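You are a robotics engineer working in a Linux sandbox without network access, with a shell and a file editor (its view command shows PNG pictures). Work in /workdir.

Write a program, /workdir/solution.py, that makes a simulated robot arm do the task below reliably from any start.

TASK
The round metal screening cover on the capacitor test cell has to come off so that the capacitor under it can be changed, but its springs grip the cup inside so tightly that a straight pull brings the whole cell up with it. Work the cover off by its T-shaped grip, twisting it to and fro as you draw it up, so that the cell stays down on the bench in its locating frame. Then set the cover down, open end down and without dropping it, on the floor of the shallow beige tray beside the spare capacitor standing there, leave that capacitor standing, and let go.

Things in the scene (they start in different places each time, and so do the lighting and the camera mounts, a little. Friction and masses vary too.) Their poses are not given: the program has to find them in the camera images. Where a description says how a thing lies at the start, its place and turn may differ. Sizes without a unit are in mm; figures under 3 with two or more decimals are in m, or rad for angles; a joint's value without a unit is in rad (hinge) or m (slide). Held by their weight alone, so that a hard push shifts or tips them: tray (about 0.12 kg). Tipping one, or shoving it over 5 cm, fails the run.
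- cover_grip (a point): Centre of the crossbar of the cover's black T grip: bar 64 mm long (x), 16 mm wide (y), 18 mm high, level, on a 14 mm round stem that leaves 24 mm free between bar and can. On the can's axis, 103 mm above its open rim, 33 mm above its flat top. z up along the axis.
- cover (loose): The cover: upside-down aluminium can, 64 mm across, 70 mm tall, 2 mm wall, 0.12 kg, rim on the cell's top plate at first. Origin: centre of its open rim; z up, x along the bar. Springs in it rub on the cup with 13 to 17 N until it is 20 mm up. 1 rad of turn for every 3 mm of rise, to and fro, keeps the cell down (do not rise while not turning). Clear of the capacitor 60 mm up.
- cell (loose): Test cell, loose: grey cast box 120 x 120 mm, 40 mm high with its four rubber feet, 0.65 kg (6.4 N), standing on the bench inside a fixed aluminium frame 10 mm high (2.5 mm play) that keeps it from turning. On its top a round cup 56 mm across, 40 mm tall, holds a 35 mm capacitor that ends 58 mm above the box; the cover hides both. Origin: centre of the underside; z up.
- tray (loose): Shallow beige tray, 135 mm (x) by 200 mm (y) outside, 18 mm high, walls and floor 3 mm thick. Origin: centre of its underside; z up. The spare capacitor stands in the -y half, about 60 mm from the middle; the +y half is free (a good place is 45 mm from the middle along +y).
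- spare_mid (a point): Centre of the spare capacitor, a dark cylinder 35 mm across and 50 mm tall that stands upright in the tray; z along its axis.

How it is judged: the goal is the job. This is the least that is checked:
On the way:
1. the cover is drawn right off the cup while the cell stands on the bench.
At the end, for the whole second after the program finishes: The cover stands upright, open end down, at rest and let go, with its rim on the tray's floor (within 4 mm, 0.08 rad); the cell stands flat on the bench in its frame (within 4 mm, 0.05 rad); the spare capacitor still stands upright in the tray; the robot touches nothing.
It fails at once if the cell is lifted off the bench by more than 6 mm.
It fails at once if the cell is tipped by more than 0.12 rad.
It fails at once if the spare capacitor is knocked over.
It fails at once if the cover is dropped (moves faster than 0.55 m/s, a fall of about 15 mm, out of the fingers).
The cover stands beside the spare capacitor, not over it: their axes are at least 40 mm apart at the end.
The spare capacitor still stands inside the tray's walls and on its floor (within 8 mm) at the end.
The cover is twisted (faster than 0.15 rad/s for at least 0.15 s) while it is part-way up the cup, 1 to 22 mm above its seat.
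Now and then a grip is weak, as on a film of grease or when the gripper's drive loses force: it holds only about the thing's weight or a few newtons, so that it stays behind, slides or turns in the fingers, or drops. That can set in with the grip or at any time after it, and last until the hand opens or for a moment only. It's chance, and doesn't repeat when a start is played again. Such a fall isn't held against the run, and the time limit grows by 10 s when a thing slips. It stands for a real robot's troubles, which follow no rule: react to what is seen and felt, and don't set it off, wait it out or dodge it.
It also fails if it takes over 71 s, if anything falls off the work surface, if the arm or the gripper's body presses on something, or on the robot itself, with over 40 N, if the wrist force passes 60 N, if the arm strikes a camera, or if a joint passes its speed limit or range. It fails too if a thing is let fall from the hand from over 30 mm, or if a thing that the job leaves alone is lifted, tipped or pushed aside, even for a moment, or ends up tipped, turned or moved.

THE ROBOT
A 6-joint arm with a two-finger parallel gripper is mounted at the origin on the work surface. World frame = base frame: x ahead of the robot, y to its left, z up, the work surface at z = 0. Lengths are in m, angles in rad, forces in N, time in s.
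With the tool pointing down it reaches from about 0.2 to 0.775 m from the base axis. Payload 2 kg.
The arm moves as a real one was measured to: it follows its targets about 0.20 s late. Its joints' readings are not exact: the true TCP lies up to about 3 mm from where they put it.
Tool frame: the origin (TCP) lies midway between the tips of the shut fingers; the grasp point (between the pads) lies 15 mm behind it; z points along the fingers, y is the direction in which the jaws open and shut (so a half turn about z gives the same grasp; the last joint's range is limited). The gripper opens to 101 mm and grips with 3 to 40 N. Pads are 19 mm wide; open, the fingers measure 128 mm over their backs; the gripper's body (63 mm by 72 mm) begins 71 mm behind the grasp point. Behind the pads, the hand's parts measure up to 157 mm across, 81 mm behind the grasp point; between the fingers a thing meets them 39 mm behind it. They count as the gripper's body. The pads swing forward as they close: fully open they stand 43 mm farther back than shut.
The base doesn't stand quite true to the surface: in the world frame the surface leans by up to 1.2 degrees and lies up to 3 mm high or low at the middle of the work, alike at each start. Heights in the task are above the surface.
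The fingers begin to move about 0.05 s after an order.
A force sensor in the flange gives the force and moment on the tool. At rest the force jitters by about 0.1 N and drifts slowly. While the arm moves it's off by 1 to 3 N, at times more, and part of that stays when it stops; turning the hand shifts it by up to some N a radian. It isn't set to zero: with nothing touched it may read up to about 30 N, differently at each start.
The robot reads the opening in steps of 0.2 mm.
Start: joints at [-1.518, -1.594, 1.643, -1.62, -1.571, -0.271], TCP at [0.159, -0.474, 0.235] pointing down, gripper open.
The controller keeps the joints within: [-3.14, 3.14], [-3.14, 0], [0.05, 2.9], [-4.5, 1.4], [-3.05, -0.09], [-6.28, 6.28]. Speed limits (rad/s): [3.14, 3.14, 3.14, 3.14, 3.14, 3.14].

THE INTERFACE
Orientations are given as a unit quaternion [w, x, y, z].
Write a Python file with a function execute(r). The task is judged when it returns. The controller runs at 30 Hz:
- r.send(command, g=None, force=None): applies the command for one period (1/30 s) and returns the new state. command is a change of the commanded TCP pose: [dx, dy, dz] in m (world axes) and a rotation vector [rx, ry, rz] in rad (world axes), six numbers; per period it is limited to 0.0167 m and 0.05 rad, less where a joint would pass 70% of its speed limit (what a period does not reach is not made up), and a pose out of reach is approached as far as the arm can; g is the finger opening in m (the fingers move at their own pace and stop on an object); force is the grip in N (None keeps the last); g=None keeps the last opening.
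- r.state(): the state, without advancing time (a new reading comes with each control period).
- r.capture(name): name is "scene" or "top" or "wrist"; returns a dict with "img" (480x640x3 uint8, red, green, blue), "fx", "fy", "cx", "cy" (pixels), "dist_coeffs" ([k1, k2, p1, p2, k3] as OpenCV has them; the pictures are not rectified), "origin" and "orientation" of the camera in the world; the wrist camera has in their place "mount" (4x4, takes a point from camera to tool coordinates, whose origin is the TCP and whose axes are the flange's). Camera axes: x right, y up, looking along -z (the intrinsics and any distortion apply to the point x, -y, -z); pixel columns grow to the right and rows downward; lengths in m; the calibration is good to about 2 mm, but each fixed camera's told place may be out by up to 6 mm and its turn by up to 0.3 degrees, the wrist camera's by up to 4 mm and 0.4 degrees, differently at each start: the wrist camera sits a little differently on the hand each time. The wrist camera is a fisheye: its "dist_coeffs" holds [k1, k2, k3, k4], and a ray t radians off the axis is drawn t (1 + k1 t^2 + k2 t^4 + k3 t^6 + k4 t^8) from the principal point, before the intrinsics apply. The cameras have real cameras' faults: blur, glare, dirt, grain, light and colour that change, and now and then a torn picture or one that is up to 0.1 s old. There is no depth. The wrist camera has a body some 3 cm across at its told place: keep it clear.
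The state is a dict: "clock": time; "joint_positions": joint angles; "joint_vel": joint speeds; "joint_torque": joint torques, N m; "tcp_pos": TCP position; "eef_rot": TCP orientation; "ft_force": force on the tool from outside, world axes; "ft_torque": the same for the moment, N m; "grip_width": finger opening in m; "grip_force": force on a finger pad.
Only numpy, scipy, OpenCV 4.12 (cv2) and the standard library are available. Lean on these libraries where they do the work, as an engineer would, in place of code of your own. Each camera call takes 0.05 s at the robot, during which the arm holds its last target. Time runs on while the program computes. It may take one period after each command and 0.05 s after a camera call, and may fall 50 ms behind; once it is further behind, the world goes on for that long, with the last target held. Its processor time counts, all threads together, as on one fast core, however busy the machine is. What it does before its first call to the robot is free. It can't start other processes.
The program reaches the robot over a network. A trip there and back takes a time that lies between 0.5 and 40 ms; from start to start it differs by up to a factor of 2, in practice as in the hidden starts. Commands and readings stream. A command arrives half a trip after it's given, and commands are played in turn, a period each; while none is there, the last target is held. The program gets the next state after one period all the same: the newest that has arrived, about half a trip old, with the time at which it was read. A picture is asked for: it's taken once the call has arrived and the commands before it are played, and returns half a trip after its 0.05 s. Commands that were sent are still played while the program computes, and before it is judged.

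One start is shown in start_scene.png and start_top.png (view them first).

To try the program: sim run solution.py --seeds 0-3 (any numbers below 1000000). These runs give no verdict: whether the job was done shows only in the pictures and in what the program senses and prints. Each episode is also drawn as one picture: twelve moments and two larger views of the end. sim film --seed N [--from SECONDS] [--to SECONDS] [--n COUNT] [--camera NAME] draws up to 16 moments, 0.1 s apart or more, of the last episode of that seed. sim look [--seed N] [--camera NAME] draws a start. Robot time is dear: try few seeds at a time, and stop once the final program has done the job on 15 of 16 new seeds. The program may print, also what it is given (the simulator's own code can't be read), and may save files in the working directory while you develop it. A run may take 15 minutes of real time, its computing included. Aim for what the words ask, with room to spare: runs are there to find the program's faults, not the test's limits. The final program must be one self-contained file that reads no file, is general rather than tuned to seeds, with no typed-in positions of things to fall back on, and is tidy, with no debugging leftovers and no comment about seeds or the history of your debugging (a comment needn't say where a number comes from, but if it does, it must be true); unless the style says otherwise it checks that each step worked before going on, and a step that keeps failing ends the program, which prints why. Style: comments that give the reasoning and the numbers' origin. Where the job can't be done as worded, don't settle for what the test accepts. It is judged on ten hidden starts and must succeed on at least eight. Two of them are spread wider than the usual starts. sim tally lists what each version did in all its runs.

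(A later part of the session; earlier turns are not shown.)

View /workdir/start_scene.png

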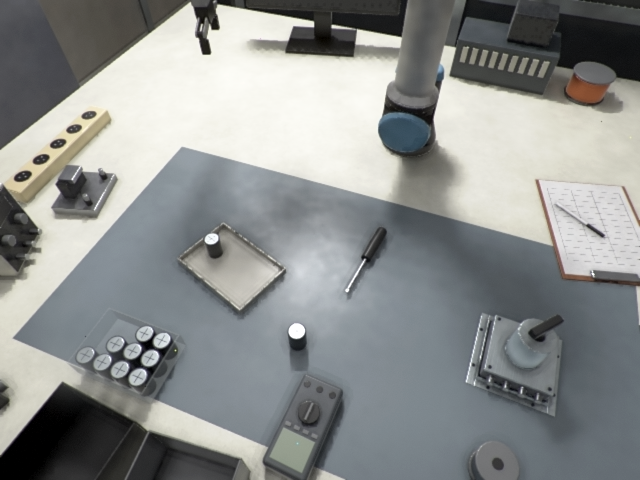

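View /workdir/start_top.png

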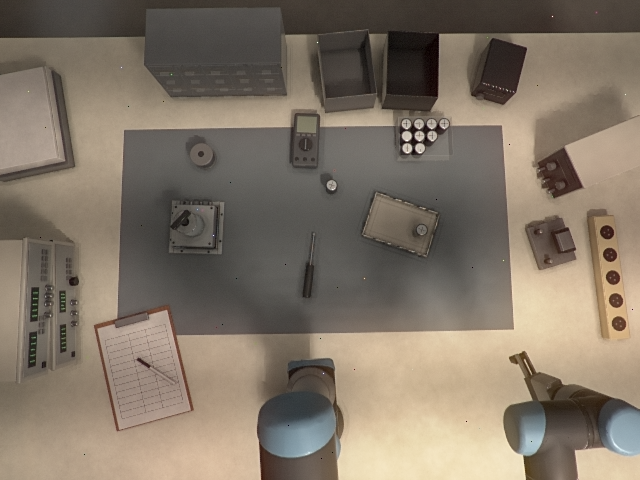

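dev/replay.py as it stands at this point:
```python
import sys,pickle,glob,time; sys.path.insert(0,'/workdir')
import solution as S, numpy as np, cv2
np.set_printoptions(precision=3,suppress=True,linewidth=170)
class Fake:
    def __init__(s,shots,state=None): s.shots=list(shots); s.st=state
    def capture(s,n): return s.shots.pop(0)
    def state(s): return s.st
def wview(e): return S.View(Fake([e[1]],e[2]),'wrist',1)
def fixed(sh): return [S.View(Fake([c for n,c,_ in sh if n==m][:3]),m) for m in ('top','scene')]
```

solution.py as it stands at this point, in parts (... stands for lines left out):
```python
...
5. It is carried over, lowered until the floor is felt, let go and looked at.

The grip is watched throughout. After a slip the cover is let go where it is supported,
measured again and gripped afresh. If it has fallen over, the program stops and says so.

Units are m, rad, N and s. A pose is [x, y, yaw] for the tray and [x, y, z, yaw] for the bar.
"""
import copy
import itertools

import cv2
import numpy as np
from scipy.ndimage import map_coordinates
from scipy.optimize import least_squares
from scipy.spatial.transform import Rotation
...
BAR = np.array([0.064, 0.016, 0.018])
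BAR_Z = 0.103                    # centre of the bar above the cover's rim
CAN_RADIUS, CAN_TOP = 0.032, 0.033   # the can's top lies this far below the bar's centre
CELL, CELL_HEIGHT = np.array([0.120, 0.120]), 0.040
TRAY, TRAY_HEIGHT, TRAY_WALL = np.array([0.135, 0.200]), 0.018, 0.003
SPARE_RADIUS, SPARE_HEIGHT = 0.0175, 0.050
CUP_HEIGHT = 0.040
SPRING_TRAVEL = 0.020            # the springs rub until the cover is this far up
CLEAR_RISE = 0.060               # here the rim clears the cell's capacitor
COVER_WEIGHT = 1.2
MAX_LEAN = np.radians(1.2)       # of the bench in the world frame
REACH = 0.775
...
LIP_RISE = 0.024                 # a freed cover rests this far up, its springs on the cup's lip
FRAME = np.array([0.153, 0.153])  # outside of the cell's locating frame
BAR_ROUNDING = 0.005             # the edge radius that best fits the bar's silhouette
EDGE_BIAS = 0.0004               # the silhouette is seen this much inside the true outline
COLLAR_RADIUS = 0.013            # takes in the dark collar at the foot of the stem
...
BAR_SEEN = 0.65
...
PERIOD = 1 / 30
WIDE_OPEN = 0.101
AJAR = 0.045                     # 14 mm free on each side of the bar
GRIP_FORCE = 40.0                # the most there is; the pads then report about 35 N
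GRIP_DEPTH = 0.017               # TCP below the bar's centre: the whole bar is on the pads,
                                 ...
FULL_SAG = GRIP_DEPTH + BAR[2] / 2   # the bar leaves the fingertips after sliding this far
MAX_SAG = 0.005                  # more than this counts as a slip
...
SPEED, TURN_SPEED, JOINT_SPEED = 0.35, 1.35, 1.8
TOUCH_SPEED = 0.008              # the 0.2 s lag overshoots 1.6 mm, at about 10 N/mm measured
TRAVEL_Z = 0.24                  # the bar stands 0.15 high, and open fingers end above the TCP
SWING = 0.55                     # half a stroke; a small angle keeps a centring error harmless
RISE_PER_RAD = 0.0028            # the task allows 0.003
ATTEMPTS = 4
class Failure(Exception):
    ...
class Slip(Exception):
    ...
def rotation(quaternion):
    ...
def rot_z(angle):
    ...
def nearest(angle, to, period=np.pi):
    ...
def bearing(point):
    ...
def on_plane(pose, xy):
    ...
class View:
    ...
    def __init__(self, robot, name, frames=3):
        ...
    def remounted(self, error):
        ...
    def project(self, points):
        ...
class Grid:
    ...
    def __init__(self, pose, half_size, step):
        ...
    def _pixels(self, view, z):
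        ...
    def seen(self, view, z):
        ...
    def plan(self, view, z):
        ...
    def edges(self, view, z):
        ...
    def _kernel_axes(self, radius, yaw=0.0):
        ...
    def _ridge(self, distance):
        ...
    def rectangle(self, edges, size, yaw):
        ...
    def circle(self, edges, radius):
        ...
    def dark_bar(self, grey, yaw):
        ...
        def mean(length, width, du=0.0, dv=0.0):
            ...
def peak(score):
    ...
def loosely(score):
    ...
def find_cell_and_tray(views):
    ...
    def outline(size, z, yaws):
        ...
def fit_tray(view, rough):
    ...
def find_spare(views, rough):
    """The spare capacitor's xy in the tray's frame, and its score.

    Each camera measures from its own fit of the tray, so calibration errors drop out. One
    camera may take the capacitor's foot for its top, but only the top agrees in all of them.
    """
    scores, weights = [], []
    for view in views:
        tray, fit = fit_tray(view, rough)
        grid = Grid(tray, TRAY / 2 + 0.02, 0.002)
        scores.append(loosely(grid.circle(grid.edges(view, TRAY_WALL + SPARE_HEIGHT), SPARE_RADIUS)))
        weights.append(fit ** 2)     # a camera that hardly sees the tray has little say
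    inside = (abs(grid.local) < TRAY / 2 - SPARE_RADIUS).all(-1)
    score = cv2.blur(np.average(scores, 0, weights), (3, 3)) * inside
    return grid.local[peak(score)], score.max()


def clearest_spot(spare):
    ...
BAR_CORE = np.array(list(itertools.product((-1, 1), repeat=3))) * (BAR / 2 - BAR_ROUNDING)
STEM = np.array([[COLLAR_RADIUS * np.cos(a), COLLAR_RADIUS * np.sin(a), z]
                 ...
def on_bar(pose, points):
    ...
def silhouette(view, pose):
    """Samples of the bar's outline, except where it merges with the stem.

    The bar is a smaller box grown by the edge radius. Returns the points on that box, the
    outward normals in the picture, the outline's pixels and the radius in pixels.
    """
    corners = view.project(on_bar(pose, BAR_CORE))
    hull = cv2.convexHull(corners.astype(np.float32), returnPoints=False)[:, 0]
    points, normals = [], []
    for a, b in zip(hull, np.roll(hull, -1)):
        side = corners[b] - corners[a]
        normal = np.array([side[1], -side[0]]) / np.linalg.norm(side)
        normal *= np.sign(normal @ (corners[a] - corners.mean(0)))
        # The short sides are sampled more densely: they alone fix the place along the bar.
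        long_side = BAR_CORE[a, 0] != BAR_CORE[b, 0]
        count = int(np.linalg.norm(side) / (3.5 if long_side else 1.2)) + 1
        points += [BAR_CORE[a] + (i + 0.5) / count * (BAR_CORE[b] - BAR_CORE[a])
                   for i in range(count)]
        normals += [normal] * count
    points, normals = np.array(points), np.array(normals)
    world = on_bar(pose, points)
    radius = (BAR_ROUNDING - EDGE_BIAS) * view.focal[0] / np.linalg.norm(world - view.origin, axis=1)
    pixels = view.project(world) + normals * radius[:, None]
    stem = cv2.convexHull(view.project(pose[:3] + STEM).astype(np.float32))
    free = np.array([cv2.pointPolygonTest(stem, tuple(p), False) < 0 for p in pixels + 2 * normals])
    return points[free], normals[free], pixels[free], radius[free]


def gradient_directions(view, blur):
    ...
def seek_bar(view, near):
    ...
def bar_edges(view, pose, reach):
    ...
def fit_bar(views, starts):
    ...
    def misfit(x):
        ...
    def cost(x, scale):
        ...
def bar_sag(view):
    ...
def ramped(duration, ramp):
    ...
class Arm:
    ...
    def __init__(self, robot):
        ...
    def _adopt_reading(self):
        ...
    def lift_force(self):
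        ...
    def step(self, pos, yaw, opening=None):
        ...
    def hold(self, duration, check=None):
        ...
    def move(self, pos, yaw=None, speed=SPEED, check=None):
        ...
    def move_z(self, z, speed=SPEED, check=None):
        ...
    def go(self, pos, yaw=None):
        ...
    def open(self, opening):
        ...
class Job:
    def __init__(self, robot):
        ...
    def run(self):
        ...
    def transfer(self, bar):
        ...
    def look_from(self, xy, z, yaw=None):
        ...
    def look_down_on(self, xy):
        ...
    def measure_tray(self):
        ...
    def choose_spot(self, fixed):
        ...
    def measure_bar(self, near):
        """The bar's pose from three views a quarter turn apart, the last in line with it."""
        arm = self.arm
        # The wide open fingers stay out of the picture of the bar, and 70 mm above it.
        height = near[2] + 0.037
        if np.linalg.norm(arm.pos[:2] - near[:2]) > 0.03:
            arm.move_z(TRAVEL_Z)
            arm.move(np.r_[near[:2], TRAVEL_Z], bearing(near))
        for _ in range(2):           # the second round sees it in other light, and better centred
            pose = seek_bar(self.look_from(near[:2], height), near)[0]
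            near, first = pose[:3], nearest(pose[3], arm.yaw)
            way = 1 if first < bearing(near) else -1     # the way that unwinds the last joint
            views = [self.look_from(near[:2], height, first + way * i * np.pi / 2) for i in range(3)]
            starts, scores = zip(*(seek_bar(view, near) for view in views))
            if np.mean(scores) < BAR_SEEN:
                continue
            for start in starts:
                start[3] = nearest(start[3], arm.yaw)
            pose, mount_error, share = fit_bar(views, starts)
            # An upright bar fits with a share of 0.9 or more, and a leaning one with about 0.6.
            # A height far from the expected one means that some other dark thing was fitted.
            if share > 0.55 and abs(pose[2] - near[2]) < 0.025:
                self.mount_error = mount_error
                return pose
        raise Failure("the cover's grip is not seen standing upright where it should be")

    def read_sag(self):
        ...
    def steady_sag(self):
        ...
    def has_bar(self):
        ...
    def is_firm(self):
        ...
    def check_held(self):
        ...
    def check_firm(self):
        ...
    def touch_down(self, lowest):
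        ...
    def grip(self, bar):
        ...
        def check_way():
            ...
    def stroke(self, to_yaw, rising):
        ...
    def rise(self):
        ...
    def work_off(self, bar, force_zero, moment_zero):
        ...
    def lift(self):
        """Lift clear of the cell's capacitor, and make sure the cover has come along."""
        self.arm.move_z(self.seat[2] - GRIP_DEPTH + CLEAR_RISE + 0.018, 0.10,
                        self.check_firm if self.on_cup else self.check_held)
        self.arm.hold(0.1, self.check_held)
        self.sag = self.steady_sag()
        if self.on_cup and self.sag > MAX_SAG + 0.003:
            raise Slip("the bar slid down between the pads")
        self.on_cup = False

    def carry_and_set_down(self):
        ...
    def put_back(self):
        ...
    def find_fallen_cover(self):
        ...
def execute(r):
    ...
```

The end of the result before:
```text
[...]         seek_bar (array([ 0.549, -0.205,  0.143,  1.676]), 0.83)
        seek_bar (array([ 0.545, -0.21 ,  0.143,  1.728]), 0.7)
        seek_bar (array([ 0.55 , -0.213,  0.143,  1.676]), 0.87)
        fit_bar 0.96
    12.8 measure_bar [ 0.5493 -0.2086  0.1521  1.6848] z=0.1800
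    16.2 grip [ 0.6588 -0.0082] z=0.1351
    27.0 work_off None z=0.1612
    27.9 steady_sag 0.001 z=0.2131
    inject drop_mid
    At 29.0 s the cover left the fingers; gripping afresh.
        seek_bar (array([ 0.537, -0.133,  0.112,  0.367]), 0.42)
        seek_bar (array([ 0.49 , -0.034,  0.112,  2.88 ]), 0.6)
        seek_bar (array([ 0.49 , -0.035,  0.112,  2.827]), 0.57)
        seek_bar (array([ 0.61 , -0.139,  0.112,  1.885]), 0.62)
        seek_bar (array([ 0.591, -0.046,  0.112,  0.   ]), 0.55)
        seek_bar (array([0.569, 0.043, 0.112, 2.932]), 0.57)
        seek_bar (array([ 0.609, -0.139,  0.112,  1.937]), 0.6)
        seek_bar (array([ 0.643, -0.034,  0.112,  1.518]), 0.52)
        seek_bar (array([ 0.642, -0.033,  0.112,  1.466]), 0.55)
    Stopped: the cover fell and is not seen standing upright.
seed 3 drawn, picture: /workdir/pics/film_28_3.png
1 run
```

```bash
cd /workdir; python3 - <<'E'
s=open('solution.py').read()
def rep(a,b):
    global s
    assert s.count(a)==1,(a,s.count(a)); s=s.replace(a,b)
rep('''        self.arm.move_z(self.seat[2] - GRIP_DEPTH + CLEAR_RISE + 0.018, 0.10,
                        self.check_firm if self.on_cup else self.check_held)
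        self.arm.hold(0.1, self.check_held)
        self.sag = self.steady_sag()
''','''        # Above the cup a weak grip is worth acting on, as the cover can be put straight back.
        check = self.check_firm if self.on_cup else self.check_held
        # The 18 mm to spare allow for the sag that is tolerated here, and for the lean.
        self.arm.move_z(self.seat[2] - GRIP_DEPTH + CLEAR_RISE + 0.018, 0.10, check)
        self.sag = self.steady_sag()
        self.arm.hold(0.1, check)
''')
rep('''        scores.append(loosely(grid.circle(grid.edges(view, TRAY_WALL + SPARE_HEIGHT), SPARE_RADIUS)))
''','''        edges = grid.edges(view, TRAY_WALL + SPARE_HEIGHT)
        scores.append(loosely(grid.circle(edges, SPARE_RADIUS)))
''')
rep('''    radius = (BAR_ROUNDING - EDGE_BIAS) * view.focal[0] / np.linalg.norm(world - view.origin, axis=1)
''','''    distance = np.linalg.norm(world - view.origin, axis=1)
    radius = (BAR_ROUNDING - EDGE_BIAS) * view.focal[0] / distance
''')
rep('''            views = [self.look_from(near[:2], height, first + way * i * np.pi / 2) for i in range(3)]
''','''            views = [self.look_from(near[:2], height, first + way * turn)
                     for turn in (0, np.pi / 2, np.pi)]
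''')
rep("import copy\n","import copy\n")
open('solution.py','w').write(s)
E
awk 'length>100{print FNR}' solution.py; sim run solution.py --seeds 100-103; sim run solution.py --seeds 104-107
```

```text
seed 100: ran (35.66 s, 1.24 s of it while the program computed)
  peaks (forces smoothed over 0.04 s; joint_speed as a share of its limit): {'wrist_N': 16.26, 'joint_speed': 0.43}
  printed:
    Done: the cover stands in the tray.
seed 101: ran (38.72 s, 1.72 s of it while the program computed)
  peaks (forces smoothed over 0.04 s; joint_speed as a share of its limit): {'wrist_N': 15.13, 'joint_speed': 0.43}
  printed:
    Done: the cover stands in the tray.
seed 102: ran (36.6 s, 1.42 s of it while the program computed)
  peaks (forces smoothed over 0.04 s; joint_speed as a share of its limit): {'wrist_N': 16.14, 'joint_speed': 0.43}
  printed:
    Done: the cover stands in the tray.
seed 103: ran (38.74 s, 1.7 s of it while the program computed)
  peaks (forces smoothed over 0.04 s; joint_speed as a share of its limit): {'wrist_N': 14.9, 'joint_speed': 0.43}
  printed:
    Done: the cover stands in the tray.
seed 100 drawn, picture: /workdir/pics/film_32_100.png
seed 101 drawn, picture: /workdir/pics/film_32_101.png
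seed 102 drawn, picture: /workdir/pics/film_32_102.png
seed 103 drawn, picture: /workdir/pics/film_32_103.png
4 run
seed 104: ran (35.55 s, 0.96 s of it while the program computed)
  peaks (forces smoothed over 0.04 s; joint_speed as a share of its limit): {'wrist_N': 15.9, 'joint_speed': 0.43}
  printed:
    Done: the cover stands in the tray.
seed 105: ran (34.51 s, 0.86 s of it while the program computed)
  peaks (forces smoothed over 0.04 s; joint_speed as a share of its limit): {'wrist_N': 14.91, 'joint_speed': 0.43}
  printed:
    Done: the cover stands in the tray.
seed 106: ran (41.91 s, 1.0 s of it while the program computed)
  peaks (forces smoothed over 0.04 s; joint_speed as a share of its limit): {'wrist_N': 14.5, 'joint_speed': 0.43}
  printed:
    Done: the cover stands in the tray.
seed 107: ran (35.23 s, 1.03 s of it while the program computed)
  peaks (forces smoothed over 0.04 s; joint_speed as a share of its limit): {'wrist_N': 15.34, 'joint_speed': 0.43}
  printed:
    Done: the cover stands in the tray.
seed 104 drawn, picture: /workdir/pics/film_36_104.png
seed 105 drawn, picture: /workdir/pics/film_36_105.png
seed 106 drawn, picture: /workdir/pics/film_36_106.png
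seed 107 drawn, picture: /workdir/pics/film_36_107.png
4 run
```

```bash
cd /workdir; cat > dev/ends.py <<'E'
import sys,glob,cv2,numpy as np
ims=[]
for s in sys.argv[1:]:
    im=cv2.imread(sorted(glob.glob(f'pics/film_*_{s}.png'))[-1])
    t=np.hstack([im[675:,100:520],im[675:,680:1120]]); cv2.putText(t,s,(5,30),0,1,(0,0,255),2); ims.append(t)
cv2.imwrite('m.png',np.vstack([np.hstack(ims[i:i+2]) for i in range(0,len(ims),2)]))
E
python3 dev/ends.py 100 101 102 103 104 105 106 107; sim film --seed 100 --from 15 --to 28 --n 12 --camera scene
```

View /workdir/m.png

```text
picture: /workdir/pics/part_3_100.png
```

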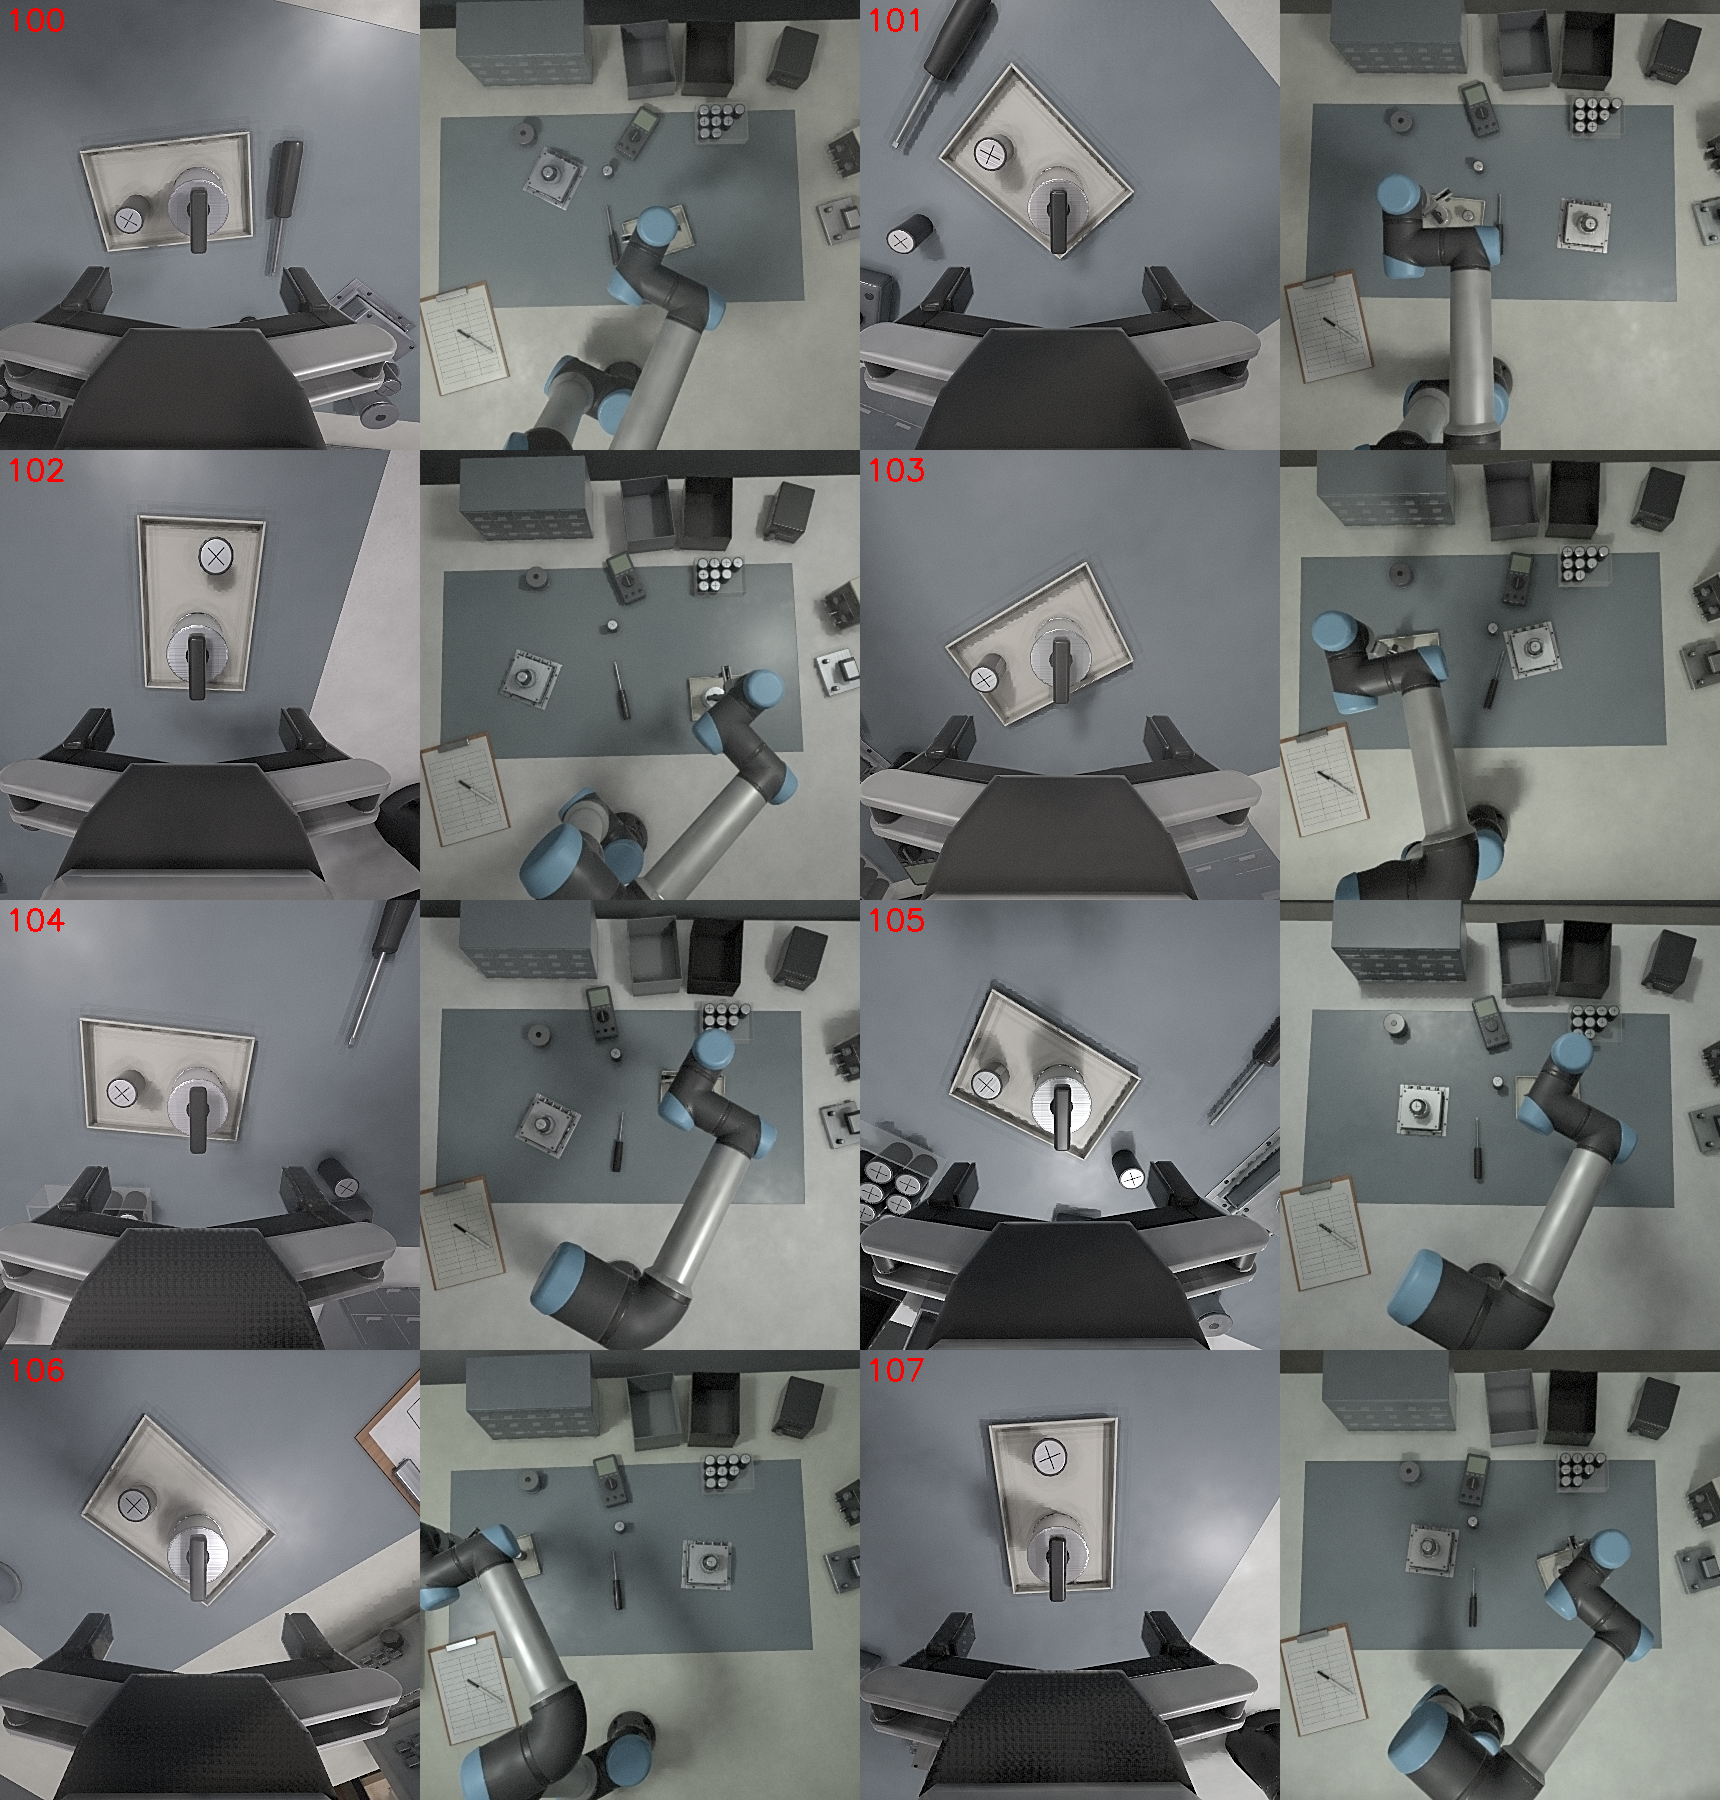

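```bash
cd /workdir; sim run solution.py --seeds 108-111 | grep -v drawn; sim run solution.py --seeds 112-115 | grep -v drawn; python3 dev/ends.py 108 109 110 111 112 113 114 115; sim tally
```

View /workdir/m.png

```text
seed 108: ran (35.93 s, 1.46 s of it while the program computed)
  peaks (forces smoothed over 0.04 s; joint_speed as a share of its limit): {'wrist_N': 20.19, 'joint_speed': 0.43}
  printed:
    Done: the cover stands in the tray.
seed 109: ran (41.1 s, 1.42 s of it while the program computed)
  peaks (forces smoothed over 0.04 s; joint_speed as a share of its limit): {'wrist_N': 12.58, 'joint_speed': 0.43}
  printed:
    Done: the cover stands in the tray.
seed 110: ran (37.57 s, 1.51 s of it while the program computed)
  peaks (forces smoothed over 0.04 s; joint_speed as a share of its limit): {'wrist_N': 17.82, 'joint_speed': 0.43}
  printed:
    Done: the cover stands in the tray.
seed 111: ran (35.31 s, 1.53 s of it while the program computed)
  peaks (forces smoothed over 0.04 s; joint_speed as a share of its limit): {'wrist_N': 15.91, 'joint_speed': 0.43}
  printed:
    Done: the cover stands in the tray.
4 run
seed 112: ran (35.05 s, 1.42 s of it while the program computed)
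  peaks (forces smoothed over 0.04 s; joint_speed as a share of its limit): {'wrist_N': 14.43, 'joint_speed': 0.43}
  printed:
    Done: the cover stands in the tray.
seed 113: ran (34.93 s, 1.52 s of it while the program computed)
  peaks (forces smoothed over 0.04 s; joint_speed as a share of its limit): {'wrist_N': 15.97, 'joint_speed': 0.43}
  printed:
    Done: the cover stands in the tray.
seed 114: ran (40.74 s, 1.39 s of it while the program computed)
  peaks (forces smoothed over 0.04 s; joint_speed as a share of its limit): {'wrist_N': 16.48, 'joint_speed': 0.43}
  printed:
    Done: the cover stands in the tray.
seed 115: ran (41.15 s, 1.53 s of it while the program computed)
  peaks (forces smoothed over 0.04 s; joint_speed as a share of its limit): {'wrist_N': 17.84, 'joint_speed': 0.43}
  printed:
    Done: the cover stands in the tray.
4 run
version 1, dev/grab.py: 2 runs, on seeds 0-1; peak wrist force 0 N, highest fall 0 mm, largest shift of a thing to be left alone 0 mm
version 2, dev/grab.py: 8 runs, on seeds 2-9; peak wrist force 0 N, highest fall 0 mm, largest shift of a thing to be left alone 0 mm
version 3, dev/run.py: 3 runs, on seeds 0-2; peak wrist force 1 N, highest fall 0 mm, largest shift of a thing to be left alone 0 mm
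version 4, dev/run.py: 2 runs, on seeds 0-1; peak wrist force 13 N, highest fall 0 mm, largest shift of a thing to be left alone 0 mm
version 5, dev/run.py: 4 runs, on seeds 1-4; peak wrist force 15 N, highest fall 0 mm, largest shift of a thing to be left alone 0 mm
version 6, dev/run.py: 4 runs, on seeds 5-8; peak wrist force 16 N, highest fall 0 mm, largest shift of a thing to be left alone 0 mm
version 7, dev/run.py: 4 runs, on seeds 2-5; peak wrist force 64 N, highest fall 83 mm, largest shift of a thing to be left alone 5 mm
version 8, dev/run.py: 1 runs, on seeds 3; peak wrist force 15 N, highest fall 83 mm, largest shift of a thing to be left alone 3 mm
version 9, solution.py as it stands: 16 runs, on seeds 100-115; peak wrist force 20 N, highest fall 0 mm, largest shift of a thing to be left alone 0 mm
```

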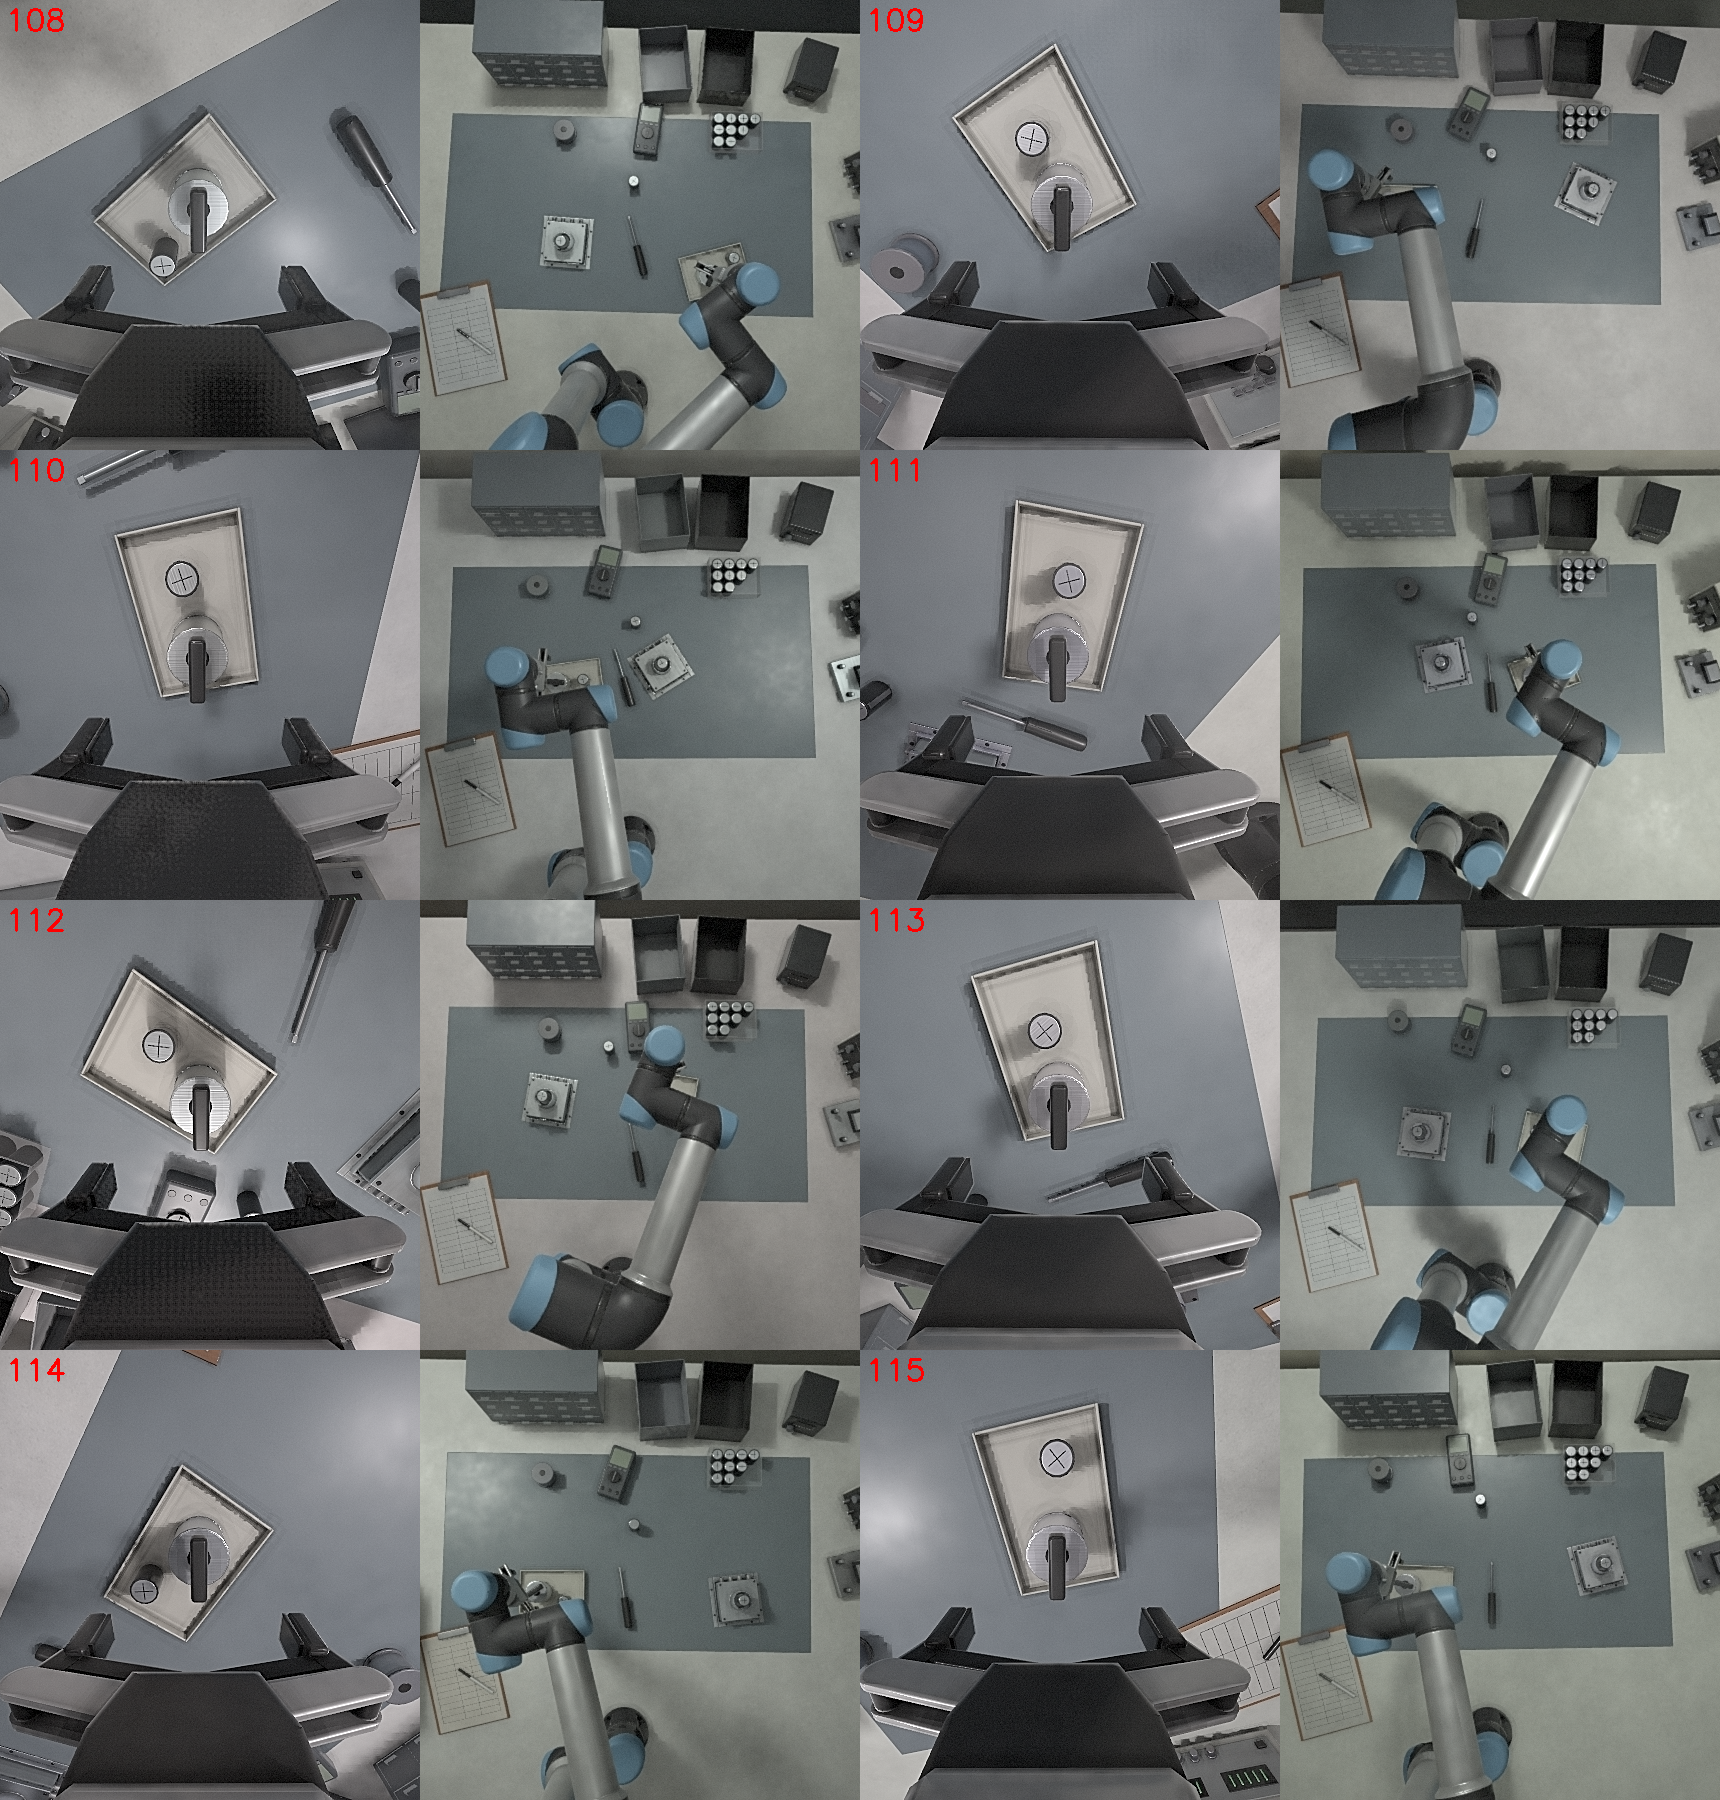

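```bash
cd /workdir; cat > dev/stub.py <<'E'
from replay import *
from scipy.spatial.transform import Rotation as R
class Stub:
    def __init__(s): s.p=np.array([.5,.2,.18]); s.R=R.from_matrix(np.diag([1.,-1,-1])); s.w=.101; s.closes=0; s.t=0; s.floor=-1
    def state(s): return dict(clock=s.t,tcp_pos=s.p.copy(),eef_rot=s.R.as_quat(scalar_first=True),grip_width=s.w,grip_force=(4 if s.closes==1 else 35)*(s.w<.02),ft_force=np.array([0,0,max(0,s.floor-s.p[2])*1e4+(4 if s.p[2]<s.floor else 0)]),ft_torque=np.zeros(3))
    def send(s,c,g=None,force=None):
        assert np.linalg.norm(c[:3])<=.0167 and np.linalg.norm(c[3:])<=.05
        s.p=s.p+c[:3]; s.R=R.from_rotvec(c[3:])*s.R; s.t+=1/30
        if g is not None: s.w=max(g,.015); s.closes+=g==0
        return s.state()
r=Stub(); j=S.Job(r); j.seat=np.array([.5,.2,.143,.3]); j.read_sag=lambda:0.0
print(j.grip(j.seat),'closes',r.closes); j.lift(); r.floor=.126+.024; print(j.put_back(),r.p,r.w)
E
python3 dev/stub.py; grep -n -i "seed\|debug\|pickle\|open(.*['\"]" solution.py; sim tally | tail -1
```

```text
At 3.0 s the grip did not take; closing again.
[0. 0.] closes 2
[0.5   0.2   0.167] [0.5  0.2  0.15] 0.101
version 9, solution.py as it stands: 16 runs, on seeds 100-115; peak wrist force 20 N, highest fall 0 mm, largest shift of a thing to be left alone 0 mm
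```

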